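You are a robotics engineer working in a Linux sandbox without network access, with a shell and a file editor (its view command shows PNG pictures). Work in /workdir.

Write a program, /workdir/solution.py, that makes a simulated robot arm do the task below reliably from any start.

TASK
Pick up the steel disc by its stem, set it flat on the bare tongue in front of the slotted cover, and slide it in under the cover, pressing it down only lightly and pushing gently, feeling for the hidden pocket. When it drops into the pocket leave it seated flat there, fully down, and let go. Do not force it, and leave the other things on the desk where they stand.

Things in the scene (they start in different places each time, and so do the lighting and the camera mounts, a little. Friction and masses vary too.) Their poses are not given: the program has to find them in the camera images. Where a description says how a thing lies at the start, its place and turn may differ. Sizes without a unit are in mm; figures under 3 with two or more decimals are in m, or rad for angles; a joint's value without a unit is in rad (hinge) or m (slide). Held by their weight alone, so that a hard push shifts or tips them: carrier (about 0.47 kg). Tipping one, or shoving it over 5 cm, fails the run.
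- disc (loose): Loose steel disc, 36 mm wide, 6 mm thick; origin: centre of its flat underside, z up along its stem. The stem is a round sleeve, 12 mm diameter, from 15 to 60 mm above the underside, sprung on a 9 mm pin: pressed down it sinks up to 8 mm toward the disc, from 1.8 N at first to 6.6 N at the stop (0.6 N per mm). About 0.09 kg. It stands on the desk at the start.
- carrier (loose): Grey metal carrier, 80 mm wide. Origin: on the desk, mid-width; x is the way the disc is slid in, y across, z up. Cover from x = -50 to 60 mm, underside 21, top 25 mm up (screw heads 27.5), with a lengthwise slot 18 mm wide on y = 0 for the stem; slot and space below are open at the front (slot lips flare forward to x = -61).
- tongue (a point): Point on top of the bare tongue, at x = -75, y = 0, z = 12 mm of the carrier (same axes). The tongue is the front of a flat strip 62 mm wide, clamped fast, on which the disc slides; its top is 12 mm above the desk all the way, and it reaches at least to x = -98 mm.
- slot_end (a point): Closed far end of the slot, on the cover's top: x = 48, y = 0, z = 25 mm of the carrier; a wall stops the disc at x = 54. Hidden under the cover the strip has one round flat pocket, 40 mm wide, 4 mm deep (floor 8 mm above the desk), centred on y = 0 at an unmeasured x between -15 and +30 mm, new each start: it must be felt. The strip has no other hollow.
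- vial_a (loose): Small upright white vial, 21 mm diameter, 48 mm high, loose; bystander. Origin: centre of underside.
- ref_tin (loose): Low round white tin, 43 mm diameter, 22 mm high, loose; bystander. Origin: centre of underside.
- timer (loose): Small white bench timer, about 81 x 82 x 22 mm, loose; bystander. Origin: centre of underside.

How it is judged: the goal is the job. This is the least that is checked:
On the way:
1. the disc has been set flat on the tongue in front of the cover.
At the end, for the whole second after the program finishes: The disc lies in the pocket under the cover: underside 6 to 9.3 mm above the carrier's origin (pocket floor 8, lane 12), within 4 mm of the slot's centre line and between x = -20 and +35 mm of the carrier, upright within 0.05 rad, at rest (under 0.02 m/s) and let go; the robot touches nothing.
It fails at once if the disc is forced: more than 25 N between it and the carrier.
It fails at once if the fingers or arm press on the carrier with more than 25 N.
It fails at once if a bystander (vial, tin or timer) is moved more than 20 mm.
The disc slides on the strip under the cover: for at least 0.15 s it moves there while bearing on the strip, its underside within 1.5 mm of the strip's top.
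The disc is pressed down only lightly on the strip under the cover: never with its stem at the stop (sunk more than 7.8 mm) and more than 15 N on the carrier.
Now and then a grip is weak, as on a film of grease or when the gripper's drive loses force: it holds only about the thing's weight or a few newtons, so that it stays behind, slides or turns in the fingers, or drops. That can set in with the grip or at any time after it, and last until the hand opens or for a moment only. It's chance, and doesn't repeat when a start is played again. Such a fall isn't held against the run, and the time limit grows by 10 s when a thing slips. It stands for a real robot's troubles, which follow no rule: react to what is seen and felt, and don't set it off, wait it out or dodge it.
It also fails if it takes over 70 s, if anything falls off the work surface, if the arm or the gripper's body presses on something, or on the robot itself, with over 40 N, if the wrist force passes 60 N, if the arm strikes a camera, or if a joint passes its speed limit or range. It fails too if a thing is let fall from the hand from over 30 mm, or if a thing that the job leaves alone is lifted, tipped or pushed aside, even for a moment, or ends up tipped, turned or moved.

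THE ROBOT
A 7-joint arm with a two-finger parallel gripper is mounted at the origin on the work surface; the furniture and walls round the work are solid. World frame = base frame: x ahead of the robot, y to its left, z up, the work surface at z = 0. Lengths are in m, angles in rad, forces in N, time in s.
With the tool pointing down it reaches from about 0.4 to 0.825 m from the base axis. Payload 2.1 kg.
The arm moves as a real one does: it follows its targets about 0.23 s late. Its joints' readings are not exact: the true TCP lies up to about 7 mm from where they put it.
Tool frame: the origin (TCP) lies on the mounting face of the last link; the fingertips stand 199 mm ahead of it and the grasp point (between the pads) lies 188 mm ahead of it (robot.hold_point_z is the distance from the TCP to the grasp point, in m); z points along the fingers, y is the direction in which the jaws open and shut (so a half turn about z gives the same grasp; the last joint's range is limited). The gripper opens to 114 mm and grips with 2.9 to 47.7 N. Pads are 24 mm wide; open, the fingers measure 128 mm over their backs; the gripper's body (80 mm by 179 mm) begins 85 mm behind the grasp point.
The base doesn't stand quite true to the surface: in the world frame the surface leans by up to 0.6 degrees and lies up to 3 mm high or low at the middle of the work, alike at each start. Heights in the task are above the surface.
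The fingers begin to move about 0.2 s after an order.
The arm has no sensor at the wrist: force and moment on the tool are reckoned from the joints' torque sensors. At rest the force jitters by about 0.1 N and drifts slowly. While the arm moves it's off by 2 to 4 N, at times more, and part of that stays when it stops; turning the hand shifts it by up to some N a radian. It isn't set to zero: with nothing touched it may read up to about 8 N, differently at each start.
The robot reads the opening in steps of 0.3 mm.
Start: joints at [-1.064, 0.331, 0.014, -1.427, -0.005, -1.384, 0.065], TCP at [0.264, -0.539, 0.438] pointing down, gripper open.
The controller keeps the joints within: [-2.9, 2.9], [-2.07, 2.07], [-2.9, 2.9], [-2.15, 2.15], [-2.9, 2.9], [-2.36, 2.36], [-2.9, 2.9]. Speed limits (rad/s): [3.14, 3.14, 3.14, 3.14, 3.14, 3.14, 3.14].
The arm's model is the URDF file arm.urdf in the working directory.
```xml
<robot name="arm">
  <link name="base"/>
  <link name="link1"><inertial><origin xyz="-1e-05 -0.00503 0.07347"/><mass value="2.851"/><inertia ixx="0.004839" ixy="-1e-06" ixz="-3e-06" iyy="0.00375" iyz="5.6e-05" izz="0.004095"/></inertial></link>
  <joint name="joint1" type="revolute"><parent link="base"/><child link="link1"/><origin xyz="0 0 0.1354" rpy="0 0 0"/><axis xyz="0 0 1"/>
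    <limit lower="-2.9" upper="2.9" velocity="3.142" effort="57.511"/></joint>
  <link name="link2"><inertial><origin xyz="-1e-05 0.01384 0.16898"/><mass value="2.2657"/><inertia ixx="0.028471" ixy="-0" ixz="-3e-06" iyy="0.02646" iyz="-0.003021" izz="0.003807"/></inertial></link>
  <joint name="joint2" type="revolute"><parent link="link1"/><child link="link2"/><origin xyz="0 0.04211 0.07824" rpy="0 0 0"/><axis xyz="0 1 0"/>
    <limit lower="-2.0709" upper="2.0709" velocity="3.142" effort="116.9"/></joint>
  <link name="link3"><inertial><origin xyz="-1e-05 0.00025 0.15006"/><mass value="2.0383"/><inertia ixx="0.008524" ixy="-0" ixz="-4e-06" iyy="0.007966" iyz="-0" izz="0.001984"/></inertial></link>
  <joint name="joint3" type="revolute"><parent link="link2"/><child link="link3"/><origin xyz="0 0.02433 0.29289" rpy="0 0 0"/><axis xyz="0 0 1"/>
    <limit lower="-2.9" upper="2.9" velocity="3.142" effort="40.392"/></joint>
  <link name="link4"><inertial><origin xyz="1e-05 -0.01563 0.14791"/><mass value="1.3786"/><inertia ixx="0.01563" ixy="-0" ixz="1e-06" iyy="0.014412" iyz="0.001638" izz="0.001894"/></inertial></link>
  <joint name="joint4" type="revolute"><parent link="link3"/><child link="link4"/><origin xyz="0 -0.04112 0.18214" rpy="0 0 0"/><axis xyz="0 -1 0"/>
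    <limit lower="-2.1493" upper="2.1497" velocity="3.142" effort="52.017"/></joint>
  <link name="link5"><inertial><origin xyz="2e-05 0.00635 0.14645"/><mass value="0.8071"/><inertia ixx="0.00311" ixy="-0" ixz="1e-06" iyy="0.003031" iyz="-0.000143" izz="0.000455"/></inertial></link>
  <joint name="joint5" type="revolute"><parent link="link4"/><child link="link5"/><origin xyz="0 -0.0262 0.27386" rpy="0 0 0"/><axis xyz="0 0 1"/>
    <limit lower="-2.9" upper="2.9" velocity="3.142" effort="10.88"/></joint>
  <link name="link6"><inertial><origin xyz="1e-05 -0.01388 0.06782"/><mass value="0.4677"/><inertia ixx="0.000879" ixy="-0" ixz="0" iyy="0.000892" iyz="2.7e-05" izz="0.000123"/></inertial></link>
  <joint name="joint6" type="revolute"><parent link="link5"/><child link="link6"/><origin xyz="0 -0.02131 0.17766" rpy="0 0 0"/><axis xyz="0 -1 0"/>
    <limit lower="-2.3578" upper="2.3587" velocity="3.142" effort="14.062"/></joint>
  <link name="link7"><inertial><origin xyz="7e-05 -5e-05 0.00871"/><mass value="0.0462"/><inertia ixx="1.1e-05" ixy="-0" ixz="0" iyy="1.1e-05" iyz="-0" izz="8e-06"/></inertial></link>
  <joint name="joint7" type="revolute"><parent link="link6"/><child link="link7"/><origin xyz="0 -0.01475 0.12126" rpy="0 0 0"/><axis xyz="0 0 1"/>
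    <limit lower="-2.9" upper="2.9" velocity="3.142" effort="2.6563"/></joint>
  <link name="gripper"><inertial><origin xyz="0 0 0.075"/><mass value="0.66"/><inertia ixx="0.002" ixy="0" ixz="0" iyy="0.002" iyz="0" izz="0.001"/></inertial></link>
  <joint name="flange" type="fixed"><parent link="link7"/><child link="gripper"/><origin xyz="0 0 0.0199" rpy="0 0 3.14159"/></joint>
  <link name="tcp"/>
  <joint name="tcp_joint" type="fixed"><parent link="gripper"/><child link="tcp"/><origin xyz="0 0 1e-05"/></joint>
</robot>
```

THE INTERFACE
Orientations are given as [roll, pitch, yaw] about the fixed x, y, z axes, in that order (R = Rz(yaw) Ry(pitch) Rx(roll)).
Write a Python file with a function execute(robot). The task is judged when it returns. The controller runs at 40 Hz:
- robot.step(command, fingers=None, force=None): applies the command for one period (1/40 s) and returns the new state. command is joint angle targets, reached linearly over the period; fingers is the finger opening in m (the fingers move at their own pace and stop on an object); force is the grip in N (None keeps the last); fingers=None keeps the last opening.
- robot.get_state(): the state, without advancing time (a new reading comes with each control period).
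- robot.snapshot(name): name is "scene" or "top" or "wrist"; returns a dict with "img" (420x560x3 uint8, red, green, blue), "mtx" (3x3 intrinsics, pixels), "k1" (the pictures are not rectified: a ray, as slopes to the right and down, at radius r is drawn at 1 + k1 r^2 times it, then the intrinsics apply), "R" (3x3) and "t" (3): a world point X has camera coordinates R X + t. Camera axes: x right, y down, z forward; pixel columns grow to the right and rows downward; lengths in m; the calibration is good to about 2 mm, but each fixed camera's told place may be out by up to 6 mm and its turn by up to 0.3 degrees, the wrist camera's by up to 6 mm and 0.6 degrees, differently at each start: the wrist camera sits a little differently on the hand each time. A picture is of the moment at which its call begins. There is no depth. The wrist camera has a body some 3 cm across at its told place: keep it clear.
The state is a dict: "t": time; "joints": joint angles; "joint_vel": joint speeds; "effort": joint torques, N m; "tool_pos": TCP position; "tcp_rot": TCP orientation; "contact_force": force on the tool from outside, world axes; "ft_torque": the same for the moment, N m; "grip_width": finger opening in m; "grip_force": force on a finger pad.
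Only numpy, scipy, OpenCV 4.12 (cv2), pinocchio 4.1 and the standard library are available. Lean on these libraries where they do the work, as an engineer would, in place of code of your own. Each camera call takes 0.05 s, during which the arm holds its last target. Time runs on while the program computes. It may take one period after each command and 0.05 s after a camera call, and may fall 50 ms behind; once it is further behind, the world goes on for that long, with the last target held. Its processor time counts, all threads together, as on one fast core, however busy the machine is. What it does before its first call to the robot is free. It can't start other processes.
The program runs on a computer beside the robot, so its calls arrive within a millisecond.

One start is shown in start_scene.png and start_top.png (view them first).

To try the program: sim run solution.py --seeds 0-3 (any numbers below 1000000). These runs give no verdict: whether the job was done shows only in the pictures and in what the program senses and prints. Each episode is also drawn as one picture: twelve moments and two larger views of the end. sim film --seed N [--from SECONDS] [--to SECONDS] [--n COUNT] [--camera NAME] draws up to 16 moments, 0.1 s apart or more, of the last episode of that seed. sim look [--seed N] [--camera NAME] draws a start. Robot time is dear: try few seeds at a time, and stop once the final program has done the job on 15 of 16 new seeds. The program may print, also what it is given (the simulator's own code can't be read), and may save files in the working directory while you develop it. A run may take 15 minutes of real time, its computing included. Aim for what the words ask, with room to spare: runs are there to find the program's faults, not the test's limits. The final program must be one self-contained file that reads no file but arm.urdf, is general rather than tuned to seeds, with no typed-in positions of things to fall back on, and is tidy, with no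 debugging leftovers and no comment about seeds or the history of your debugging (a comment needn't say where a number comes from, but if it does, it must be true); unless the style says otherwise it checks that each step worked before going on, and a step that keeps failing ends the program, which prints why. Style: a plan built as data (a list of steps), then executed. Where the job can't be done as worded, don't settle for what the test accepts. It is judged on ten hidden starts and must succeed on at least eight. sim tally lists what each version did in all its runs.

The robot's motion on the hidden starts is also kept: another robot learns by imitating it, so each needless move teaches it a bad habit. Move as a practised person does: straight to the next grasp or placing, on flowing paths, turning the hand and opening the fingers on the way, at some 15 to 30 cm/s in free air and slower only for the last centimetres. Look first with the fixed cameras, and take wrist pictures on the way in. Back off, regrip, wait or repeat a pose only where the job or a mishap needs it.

View /workdir/start_scene.png

View /workdir/start_top.png

```bash
cd /workdir; ls -la; sim --help; cat arm.urdf | head -5; nproc; python3 -V
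```

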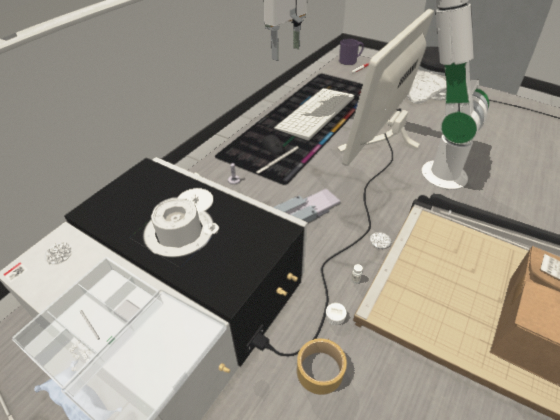

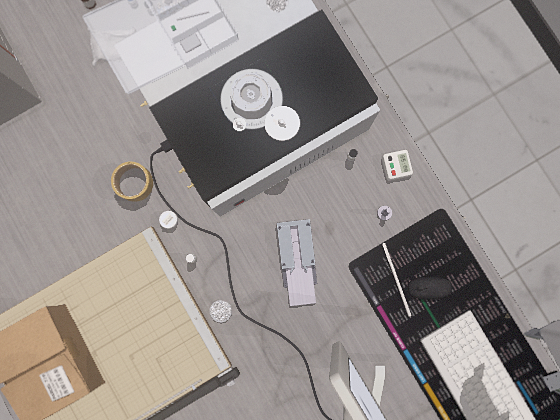

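```text
total 764
drwxr-xr-x  3 agent agent   4096 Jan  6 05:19 .
drwxr-xr-x 23 root  root    4096 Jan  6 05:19 ..
-rw-r--r--  1 agent agent   3464 Jan  1  1970 arm.urdf
drwxr-xr-x  2 agent agent   4096 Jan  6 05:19 pics
-rw-r--r--  1 agent agent 344449 Jan  1  1970 start_scene.png
-rw-r--r--  1 agent agent 417173 Jan  1  1970 start_top.png
usage: sim [-h] {run,look,film,tally} ...

positional arguments:
  {run,look,film,tally}

options:
  -h, --help            show this help message and exit
<robot name="arm">
  <link name="base"/>
  <link name="link1"><inertial><origin xyz="-1e-05 -0.00503 0.07347"/><mass value="2.851"/><inertia ixx="0.004839" ixy="-1e-06" ixz="-3e-06" iyy="0.00375" iyz="5.6e-05" izz="0.004095"/></inertial></link>
  <joint name="joint1" type="revolute"><parent link="base"/><child link="link1"/><origin xyz="0 0 0.1354" rpy="0 0 0"/><axis xyz="0 0 1"/>
    <limit lower="-2.9" upper="2.9" velocity="3.142" effort="57.511"/></joint>
4
Python 3.13.15
```

```bash
cd /workdir; sim run --help; sim look --help; sim film --help; ls pics; 
cat > probe.py <<'E'
import numpy as np, pickle, os, time
def execute(robot):
    d={'state':robot.get_state()}
    for n in ('scene','top','wrist'): d[n]=robot.snapshot(n)
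    print([a for a in dir(robot) if not a.startswith('_')], robot.hold_point_z)
    i=0
    while os.path.exists(f'data/s{i}.pkl'): i+=1
    pickle.dump(d,open(f'data/s{i}.pkl','wb'))
    np.set_printoptions(precision=4,suppress=True)
    print(i,d['state'])
    for n in ('scene','top','wrist'):
        s=d[n]; print(n,s['mtx'].ravel(),s['k1'],-s['R'].T@s['t'],s['R'].ravel())
E
mkdir -p data; sim run probe.py --seeds 0-1
```

```text
usage: sim run [-h] [--seeds SEEDS] [--film] program

positional arguments:
  program

options:
  -h, --help     show this help message and exit
  --seeds SEEDS
  --film
usage: sim look [-h] [--seed SEED] [--camera CAMERA]

options:
  -h, --help       show this help message and exit
  --seed SEED
  --camera CAMERA
usage: sim film [-h] [--seed SEED] [--from START] [--to STOP] [--n N]
                [--camera CAMERA]

options:
  -h, --help       show this help message and exit
  --seed SEED
  --from START
  --to STOP
  --n N
  --camera CAMERA
seed 0: ran (1.45 s)
  peaks (forces smoothed over 0.04 s; joint_speed as a share of its limit): {'wrist_N': 0.15, 'joint_speed': 0.0}
  printed:
    ['MotionError', 'get_state', 'hold_point_z', 'snapshot', 'step'] 0.1875
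    0 {'t': 0.0, 'joints': array([-1.0651,  0.3306,  0.0172, -1.4315, -0.0047, -1.3803,  0.0665]), 'joint_vel': array([-0.0063, -0.0009, -0.0017,  0.    , -0.0037,  0.0055,  0.0014]), 'effort': array([ -2.4887, -27.6313,  -3.2077,  13.4799,  -1.7347,   0.6141,
             0.2048]), 'tool_pos': array([ 0.2647, -0.5381,  0.4355]), 'tcp_rot': array([-3.1406,  0.0009, -1.1145]), 'contact_force': array([ 2.8072,  3.606 , -5.9258]), 'ft_torque': array([ 0.5627, -0.2038,  0.1413]), 'grip_force': 0.0, 'grip_width': 0.113486}
    scene [379.8334   0.     279.0862   0.     379.8334 211.9535   0.       0.
       1.    ] -0.0959094201706511 [0.8902 0.5496 0.6838] [-0.8677  0.497  -0.011   0.3432  0.5827 -0.7367 -0.3597 -0.643  -0.6762]
    top [568.5274   0.     281.5787   0.     568.5274 209.5323   0.       0.
       1.    ] -0.011555516904063493 [ 0.4744 -0.0202  1.3601] [ 0.0027 -1.      0.0041 -0.9965 -0.003  -0.0838  0.0838 -0.0039 -0.9965]
    wrist [360.5273   0.     279.2977   0.     360.5273 211.7326   0.       0.
       1.    ] -0.03019016041559117 [ 0.3108 -0.5904  0.4148] [-0.898  -0.4399 -0.0011 -0.4285  0.8741  0.2286 -0.0996  0.2058 -0.9735]
seed 1: ran (1.45 s)
  peaks (forces smoothed over 0.04 s; joint_speed as a share of its limit): {'wrist_N': 0.15, 'joint_speed': 0.0}
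  printed:
    ['MotionError', 'get_state', 'hold_point_z', 'snapshot', 'step'] 0.1875
    1 {'t': 0.0, 'joints': array([-1.0651,  0.3306,  0.0172, -1.4315, -0.0047, -1.3803,  0.0665]), 'joint_vel': array([-0.006 , -0.0001,  0.002 ,  0.0017, -0.0034,  0.004 ,  0.0019]), 'effort': array([  1.4119, -25.9058,  -0.0524,   9.8917,  -0.1649,  -0.5615,
             0.0001]), 'tool_pos': array([ 0.2647, -0.5381,  0.4355]), 'tcp_rot': array([-3.1406,  0.0008, -1.1144]), 'contact_force': array([ 0.0426, -4.7135, -1.5625]), 'ft_torque': array([ 0.0097,  0.0133, -0.0577]), 'grip_force': 0.0, 'grip_width': 0.113486}
    scene [379.8334   0.     279.0862   0.     379.8334 211.9535   0.       0.
       1.    ] -0.0959094201706511 [0.9063 0.568  0.6864] [-0.8894  0.4571  0.0024  0.3162  0.6188 -0.7191 -0.3302 -0.6388 -0.6949]
    top [568.5274   0.     281.5787   0.     568.5274 209.5323   0.       0.
       1.    ] -0.011555516904063493 [ 0.4742 -0.0309  1.3556] [-0.0193 -0.9998  0.0079 -0.9981  0.0187 -0.0594  0.0593 -0.009  -0.9982]
    wrist [360.5273   0.     279.2977   0.     360.5273 211.7326   0.       0.
       1.    ] -0.03019016041559117 [ 0.3108 -0.5904  0.4148] [-0.898  -0.4399 -0.0011 -0.4285  0.8741  0.2286 -0.0996  0.2058 -0.9735]
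2 run
```

```bash
cd /workdir; sim run probe.py --seeds 2-11 | grep -E "seed|top"; ls pics; cat > mont.py <<'E'
import pickle,cv2,numpy as np
for n in ('top','scene'):
    ims=[pickle.load(open(f'data/s{i}.pkl','rb'))[n]['img'][...,::-1] for i in range(12)]
    cv2.imwrite(f'm_{n}.png',np.vstack([np.hstack(ims[i:i+3]) for i in range(0,12,3)]))
E
python3 mont.py
```

View /workdir/m_top.png

View /workdir/m_scene.png

```text
seed 2: ran (1.45 s)
    top [568.5274   0.     281.5787   0.     568.5274 209.5323   0.       0.
seed 3: ran (1.45 s)
    top [568.5274   0.     281.5787   0.     568.5274 209.5323   0.       0.
seed 4: ran (1.45 s)
    top [568.5274   0.     281.5787   0.     568.5274 209.5323   0.       0.
seed 5: ran (1.45 s)
    top [568.5274   0.     281.5787   0.     568.5274 209.5323   0.       0.
seed 6: ran (1.45 s)
    top [568.5274   0.     281.5787   0.     568.5274 209.5323   0.       0.
seed 7: ran (1.45 s)
    top [568.5274   0.     281.5787   0.     568.5274 209.5323   0.       0.
seed 8: ran (1.45 s)
    top [568.5274   0.     281.5787   0.     568.5274 209.5323   0.       0.
seed 9: ran (1.45 s)
    top [568.5274   0.     281.5787   0.     568.5274 209.5323   0.       0.
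seed 10: ran (1.45 s)
    top [568.5274   0.     281.5787   0.     568.5274 209.5323   0.       0.
seed 11: ran (1.45 s)
    top [568.5274   0.     281.5787   0.     568.5274 209.5323   0.       0.
```

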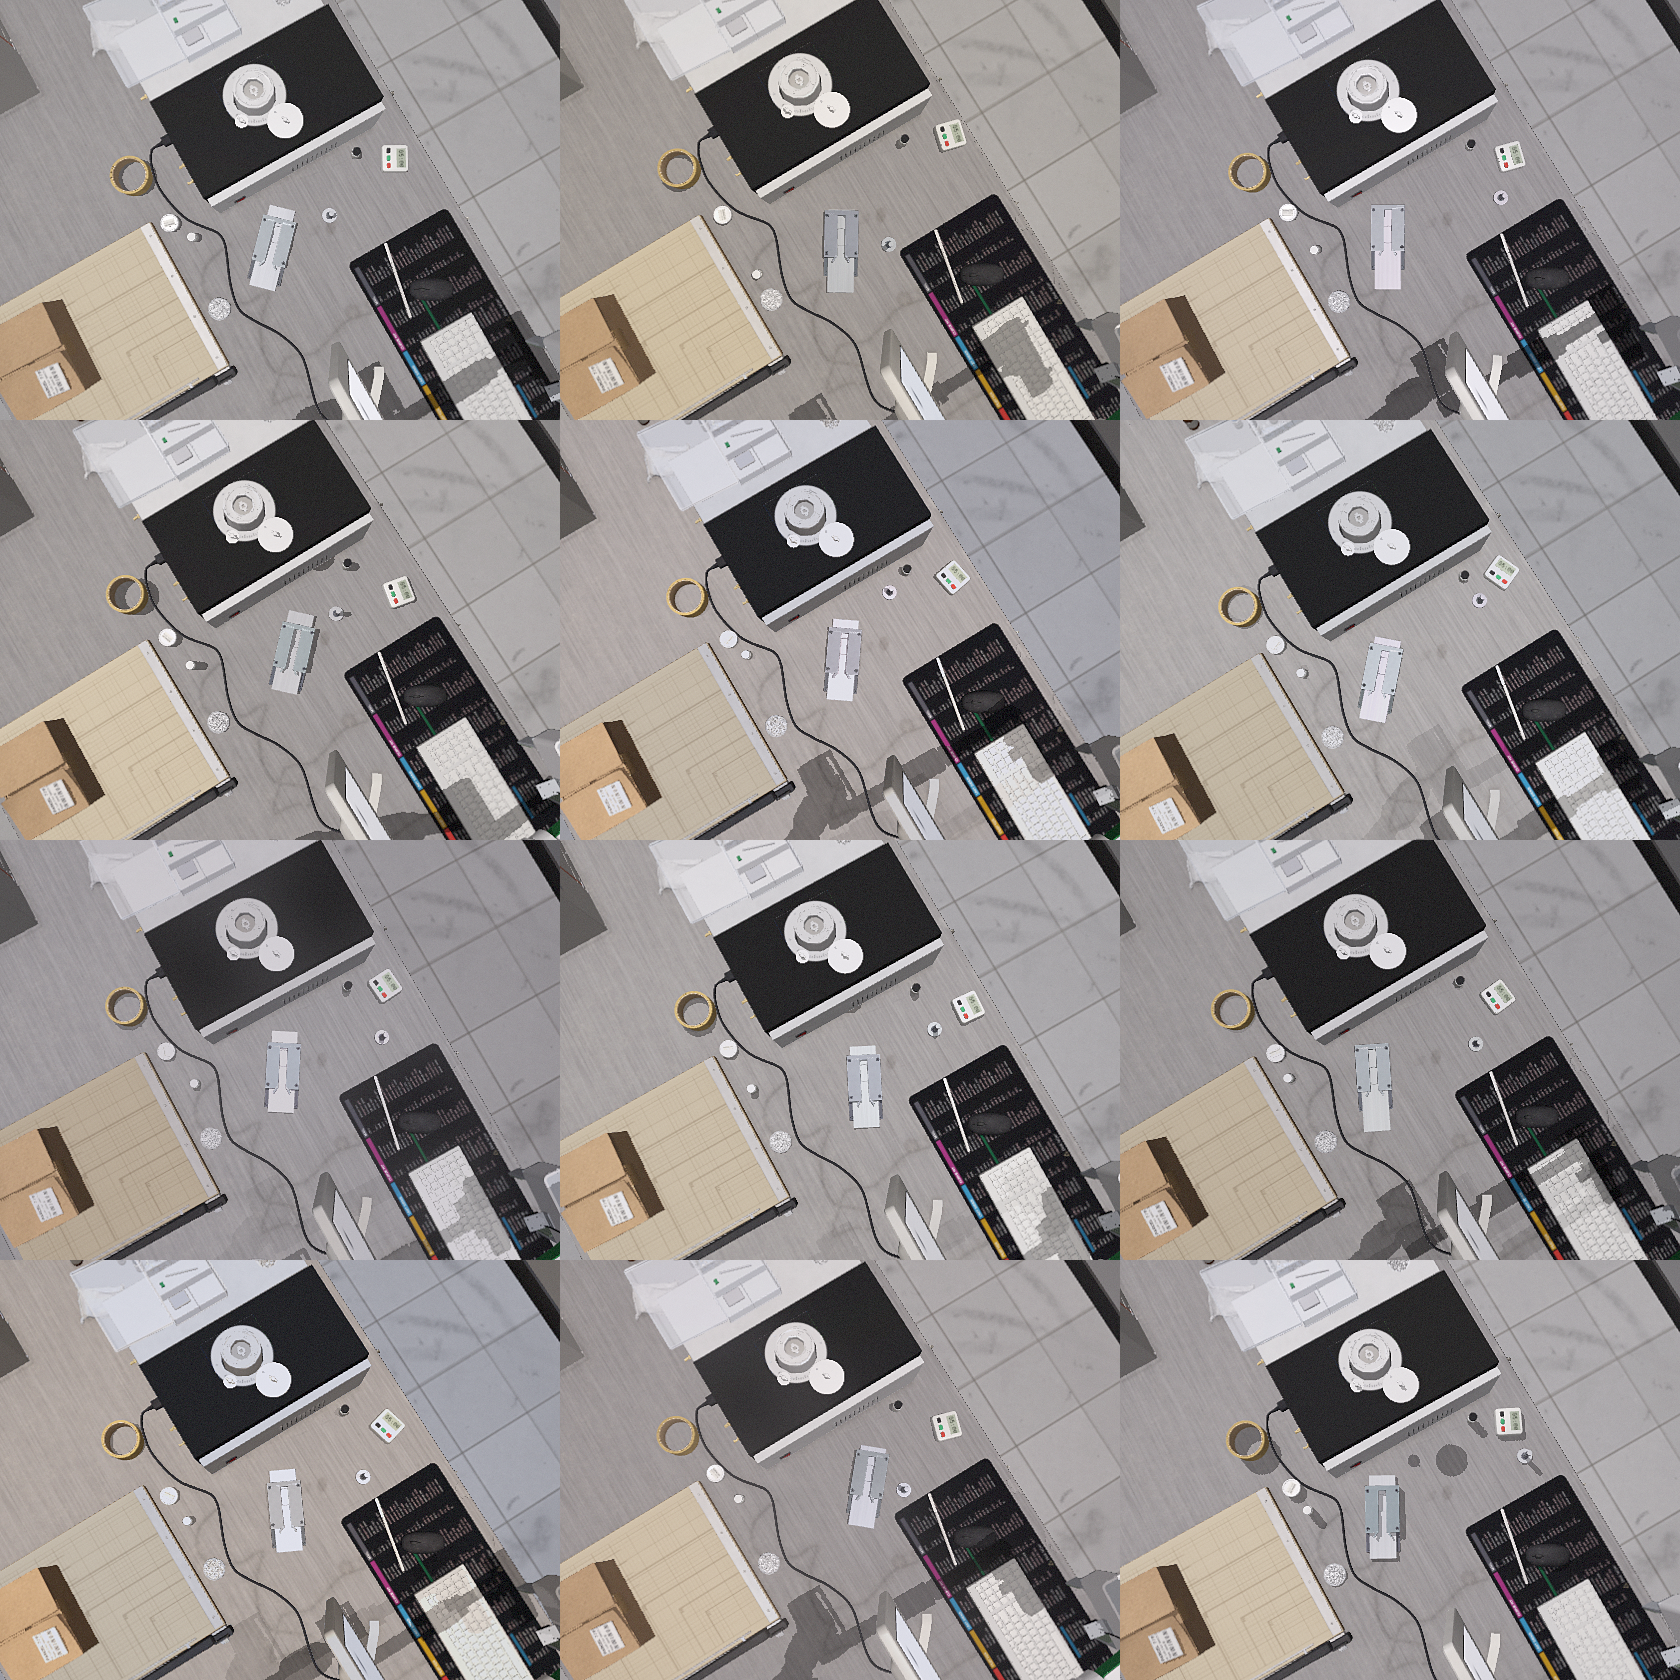

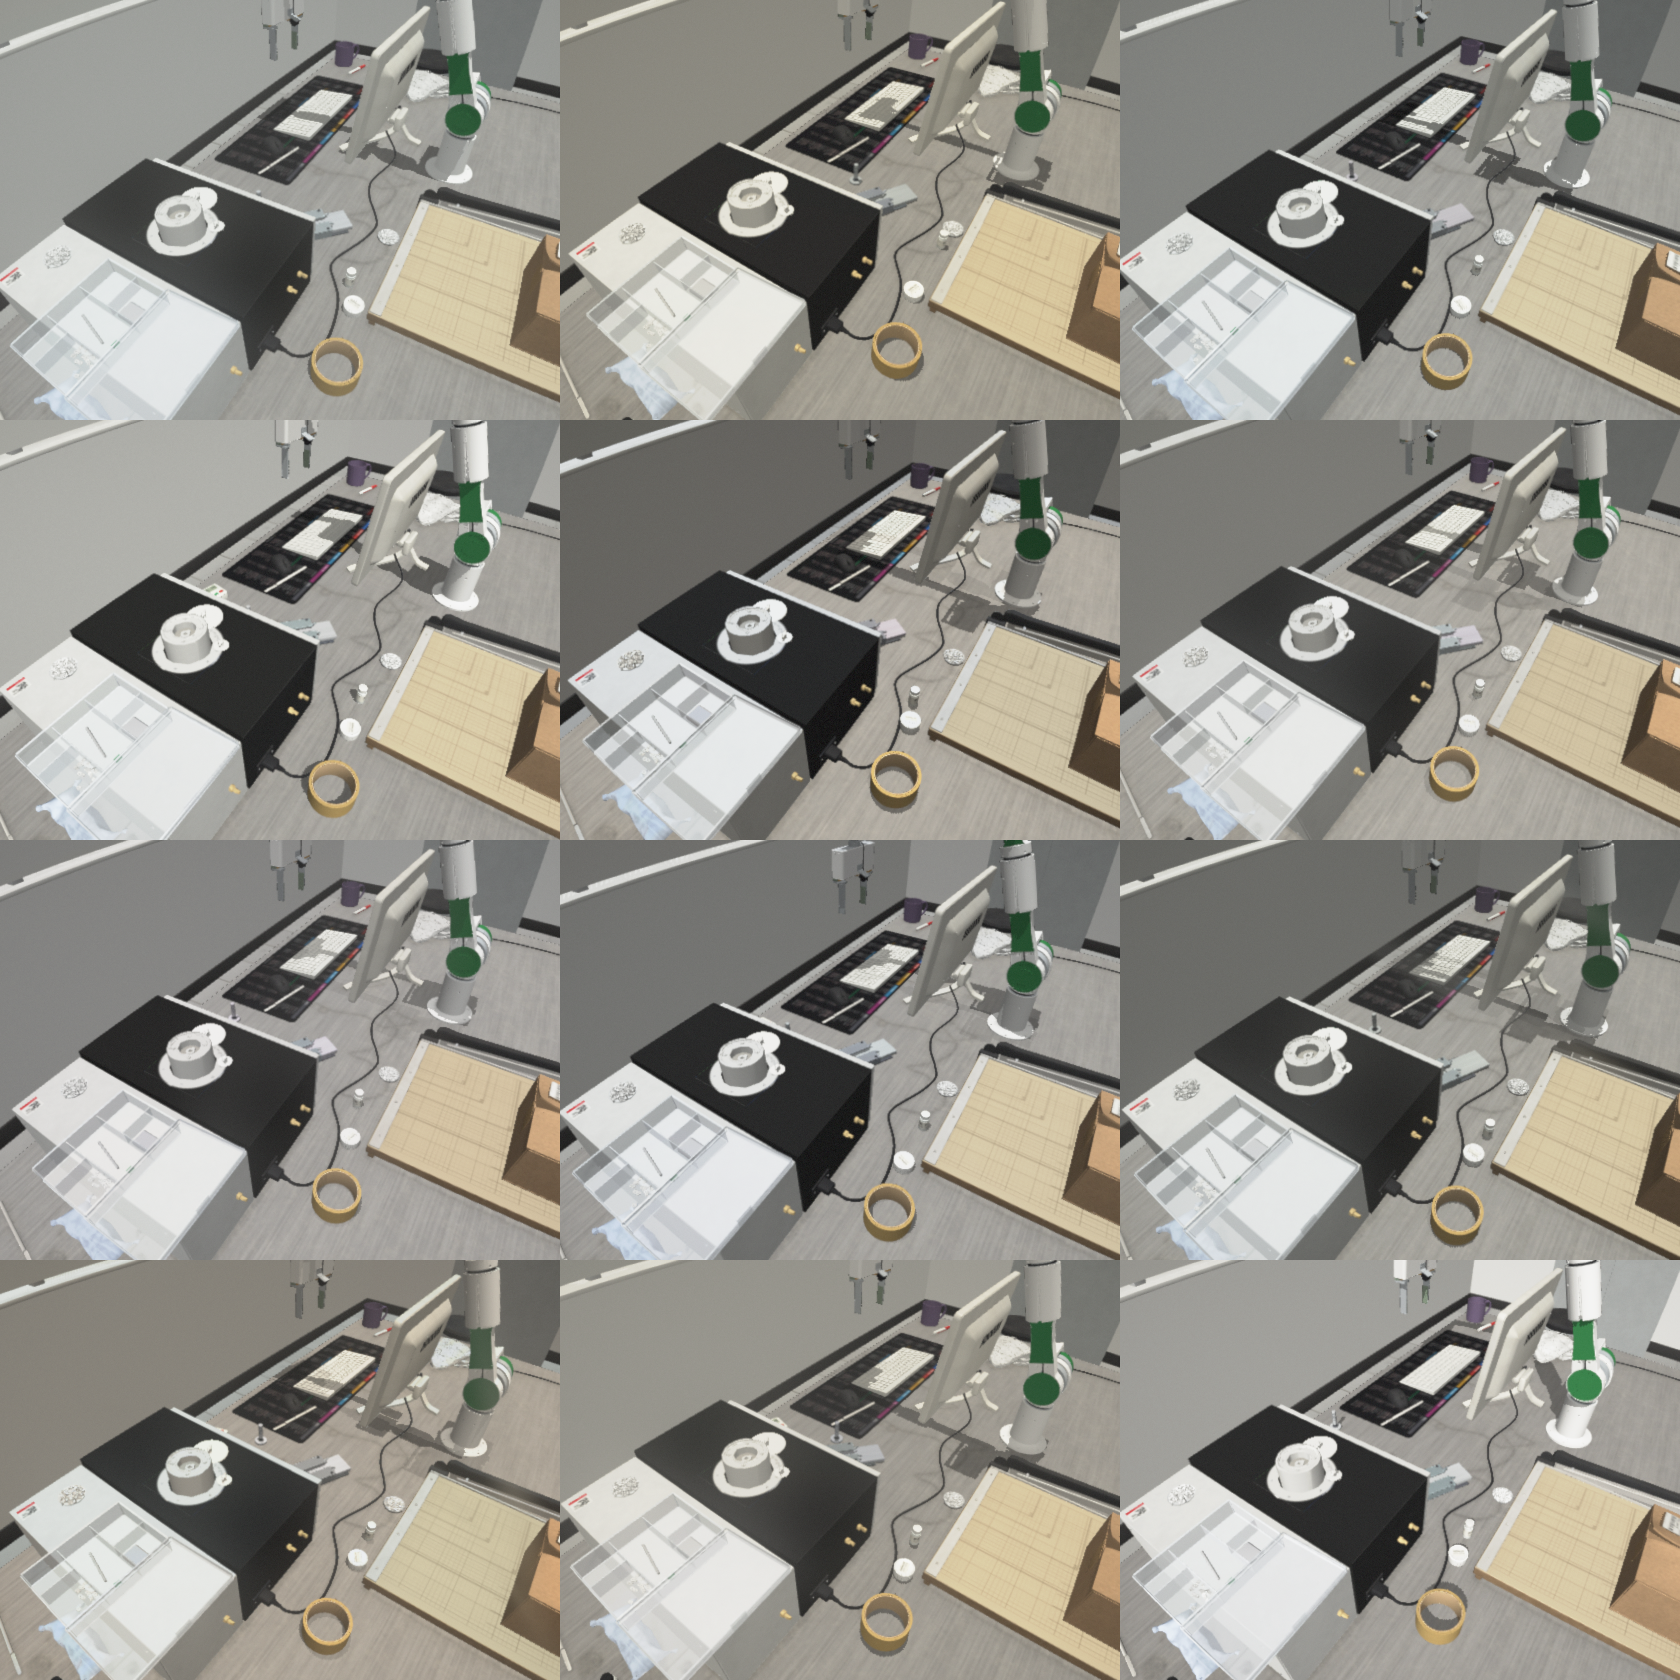

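```bash
cd /workdir; cat > common.py <<'E'
import pickle,cv2,numpy as np
np.set_printoptions(precision=4,suppress=True,linewidth=160)
def load(i): return pickle.load(open(f'data/s{i}.pkl','rb'))
def proj(s,X):
    c=np.asarray(X)@s['R'].T+s['t']; p=c[...,:2]/c[...,2:]; p=p*(1+s['k1']*(p**2).sum(-1,keepdims=True))
    return p*np.diag(s['mtx'])[:2]+s['mtx'][:2,2]
def ray(s,uv):
    d=(np.array(uv,float)-s['mtx'][:2,2])/np.diag(s['mtx'])[:2]; p=d.copy()
    for _ in range(20): p=d/(1+s['k1']*(p@p))
    return -s['R'].T@s['t'], s['R'].T@np.r_[p,1]
def onz(s,uv,z):
    o,d=ray(s,uv); return o+d*(z-o[2])/d[2]
def tri(l):
    A=np.zeros((3,3));b=np.zeros(3)
    for s,uv in l:
        o,d=ray(s,uv);d/=np.linalg.norm(d);M=np.eye(3)-np.outer(d,d);A+=M;b+=M@o
    return np.linalg.solve(A,b)
E
cat > z.py <<'E'
from common import *
ims=[cv2.resize(load(i)['top']['img'][130:320,240:430,::-1],None,fx=3,fy=3,interpolation=cv2.INTER_CUBIC) for i in range(12)]
cv2.imwrite('z.png',np.vstack([np.hstack(ims[i:i+3]) for i in range(0,12,3)]))
d=load(0)
cv2.imwrite('z2.png',np.vstack([cv2.resize(d[n]['img'][...,::-1],None,fx=2,fy=2,interpolation=cv2.INTER_CUBIC) for n in ('top','scene','wrist')]))
E
python3 z.py
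```

View /workdir/z.png

View /workdir/z2.png

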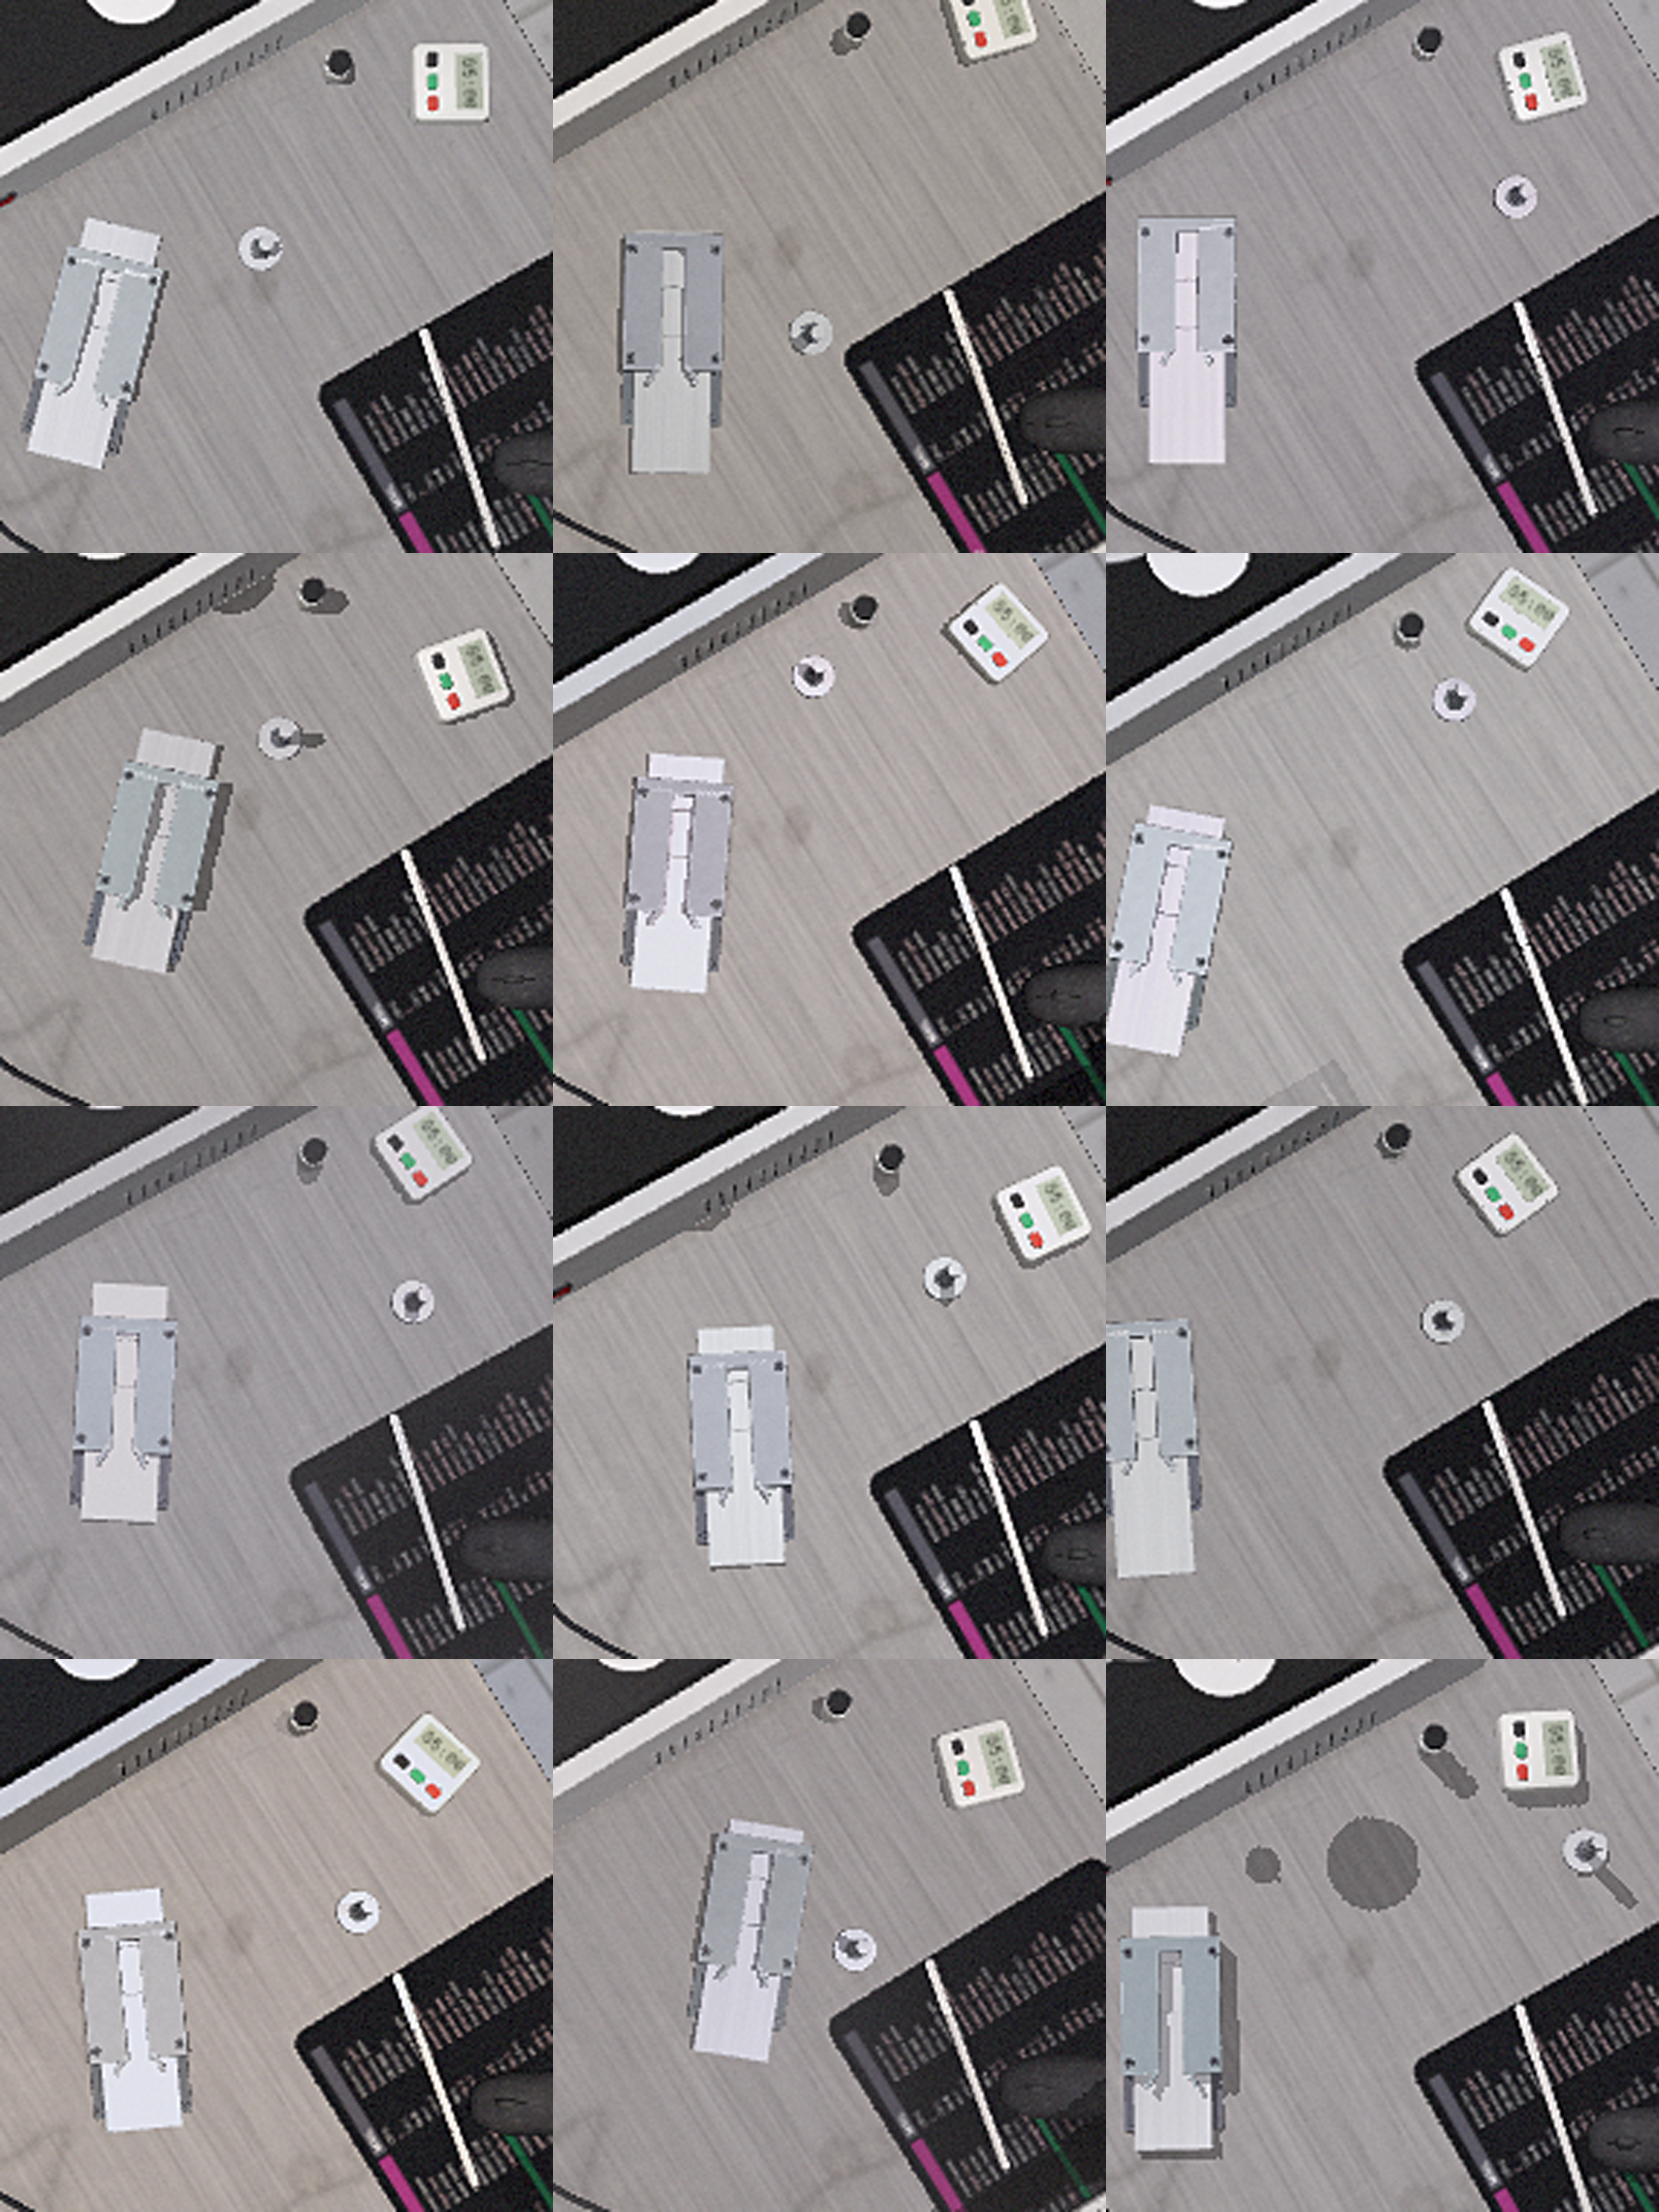

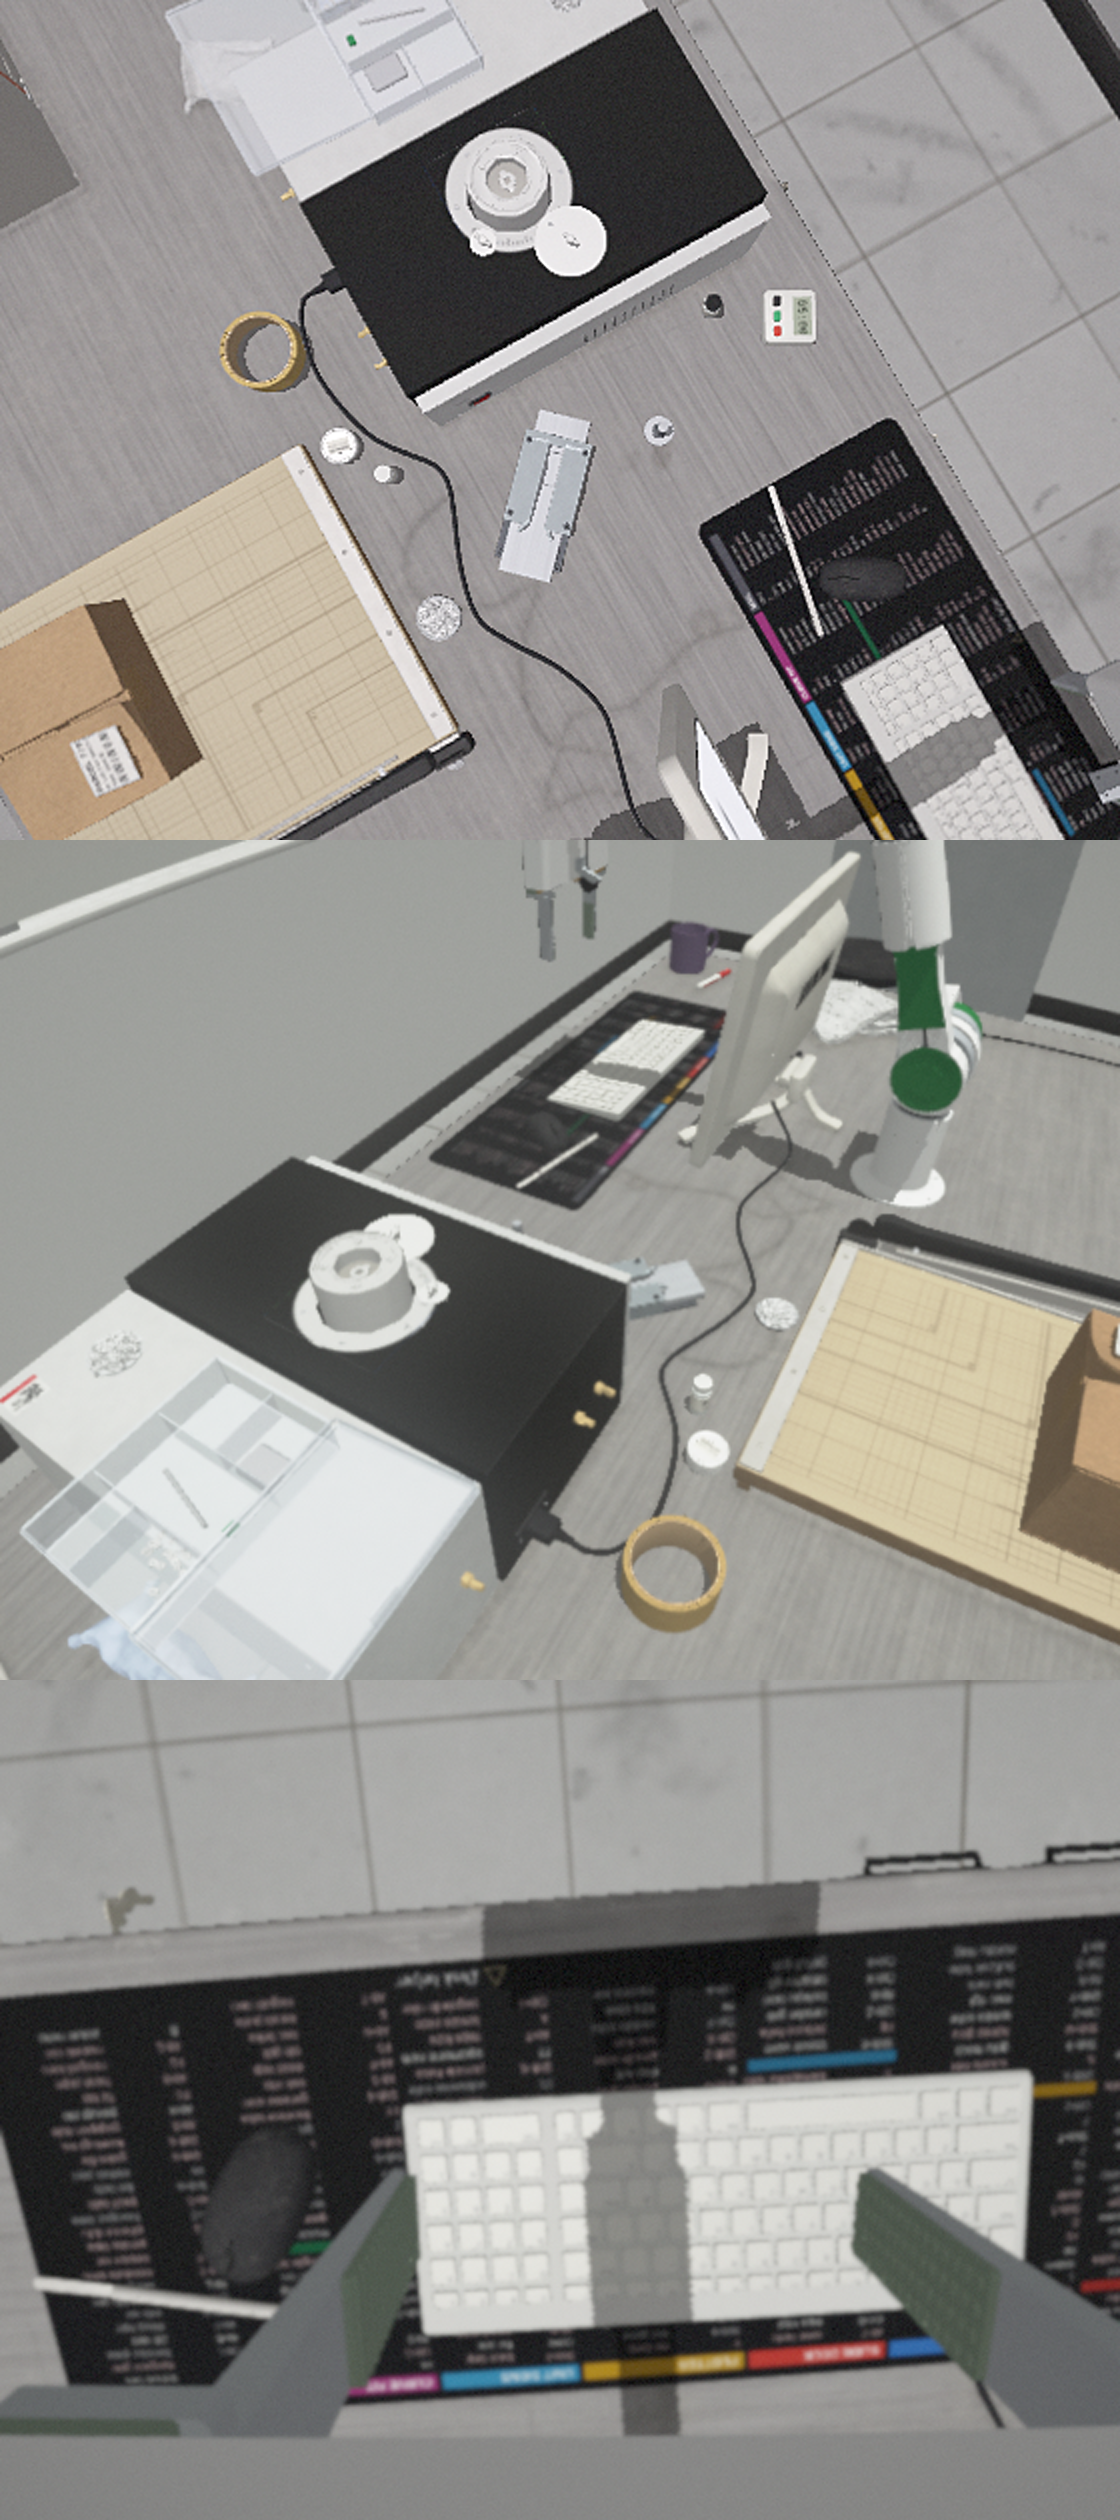

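```bash
cd /workdir; cat > g.py <<'E'
from common import *
from scipy.spatial.transform import Rotation as Ro
d=load(0);T=d['top'];S=d['scene']
def t(a,b): 
    X=tri([(T,np.array(a)/2),(S,(np.array(b)-[0,840])/2)]); return X, proj(T,X)*2-a
print('instr L',t((415,400),(626,1287)));print('instr R',t((768,195),(295,1157)));print('back L',t((299,203),(480,1483)))
print('rail L',t((420,411),(630,1279)),'rail R',t((770,212),(312,1157)))
print('mon bot',t((675,688),(698,1160)));print('mon top',t((664,765),(750,945)))
print('dome',t((508,178),(360,1265)),'lid',t((570,240),(398,1237)))
print('base L',onz(T,(437/2,422/2),0),'base R',onz(T,(745/2,250/2),0))
print('bottle',onz(T,(356,152),.05),'timer',onz(T,(395,158),.02),'disc',onz(T,(329.5,215),.005),'car',onz(T,(274,243),.025))
print('pad',onz(T,(350,263),0),onz(T,(447,209),0))
for i in range(2):
  st=load(i)['state'];R=Ro.from_euler('xyz',st['tcp_rot']).as_matrix();W=load(i)['wrist']
  print(R.T@(-W['R'].T@W['t']-st['tool_pos']));print(W['R']@R)
for i,uv in enumerate([(329.5,215),(328,244),(381,197),(336,194),(329,172),(360,180),(382,197),(374,189),(356,204),(363,216),(343,229),(405,196)]): print(onz(load(i)['top'],uv,.005))
E
python3 g.py
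```

```text
instr L (array([0.589 , 0.1319, 0.1842]), array([-2.7178,  3.5741]))
instr R (array([ 0.8044, -0.2375,  0.1909]), array([-1.7803,  4.9596]))
back L (array([0.7978, 0.255 , 0.1874]), array([-1.2899,  2.3483]))
rail L (array([0.5787, 0.1258, 0.1843]), array([-1.9038,  2.4971])) rail R (array([ 0.7867, -0.2401,  0.1833]), array([-2.4208,  6.3972]))
mon bot (array([ 0.2728, -0.1483,  0.05  ]), array([-4.2231,  5.2173]))
mon top (array([ 0.2611, -0.1098,  0.372 ]), array([-1.0392,  1.2418]))
dome (array([0.8077, 0.0337, 0.2368]), array([-1.9966,  5.1477])) lid (array([ 0.7537, -0.0292,  0.1993]), array([-2.0755,  4.7037]))
base L [0.5848 0.1258 0.    ] base R [ 0.796  -0.2463  0.    ]
bottle [ 0.7199 -0.1987  0.05  ] timer [ 0.7114 -0.2958  0.02  ] disc [ 0.5756 -0.1401  0.005 ] car [ 0.5079 -0.0079  0.025 ]
pad [ 0.4614 -0.189   0.    ] [ 0.5913 -0.4235  0.    ]
[ 0.0673 -0.0183  0.0207]
[[-0.0008  1.      0.0002]
 [-0.9737 -0.0008 -0.2278]
 [-0.2278 -0.0003  0.9737]]
[ 0.0672 -0.0183  0.0207]
[[-0.0008  1.      0.0002]
 [-0.9737 -0.0008 -0.2278]
 [-0.2278 -0.0003  0.9737]]
[ 0.5756 -0.1401  0.005 ]
[ 0.4704 -0.1516  0.005 ]
[ 0.5955 -0.2803  0.005 ]
[ 0.6066 -0.1716  0.005 ]
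[ 0.6679 -0.1592  0.005 ]
[ 0.6573 -0.2376  0.005 ]
[ 0.6031 -0.292   0.005 ]
[ 0.6321 -0.2464  0.005 ]
[ 0.5752 -0.24    0.005 ]
[ 0.5602 -0.246   0.005 ]
[ 0.5186 -0.2071  0.005 ]
[ 0.6252 -0.331   0.005 ]
```

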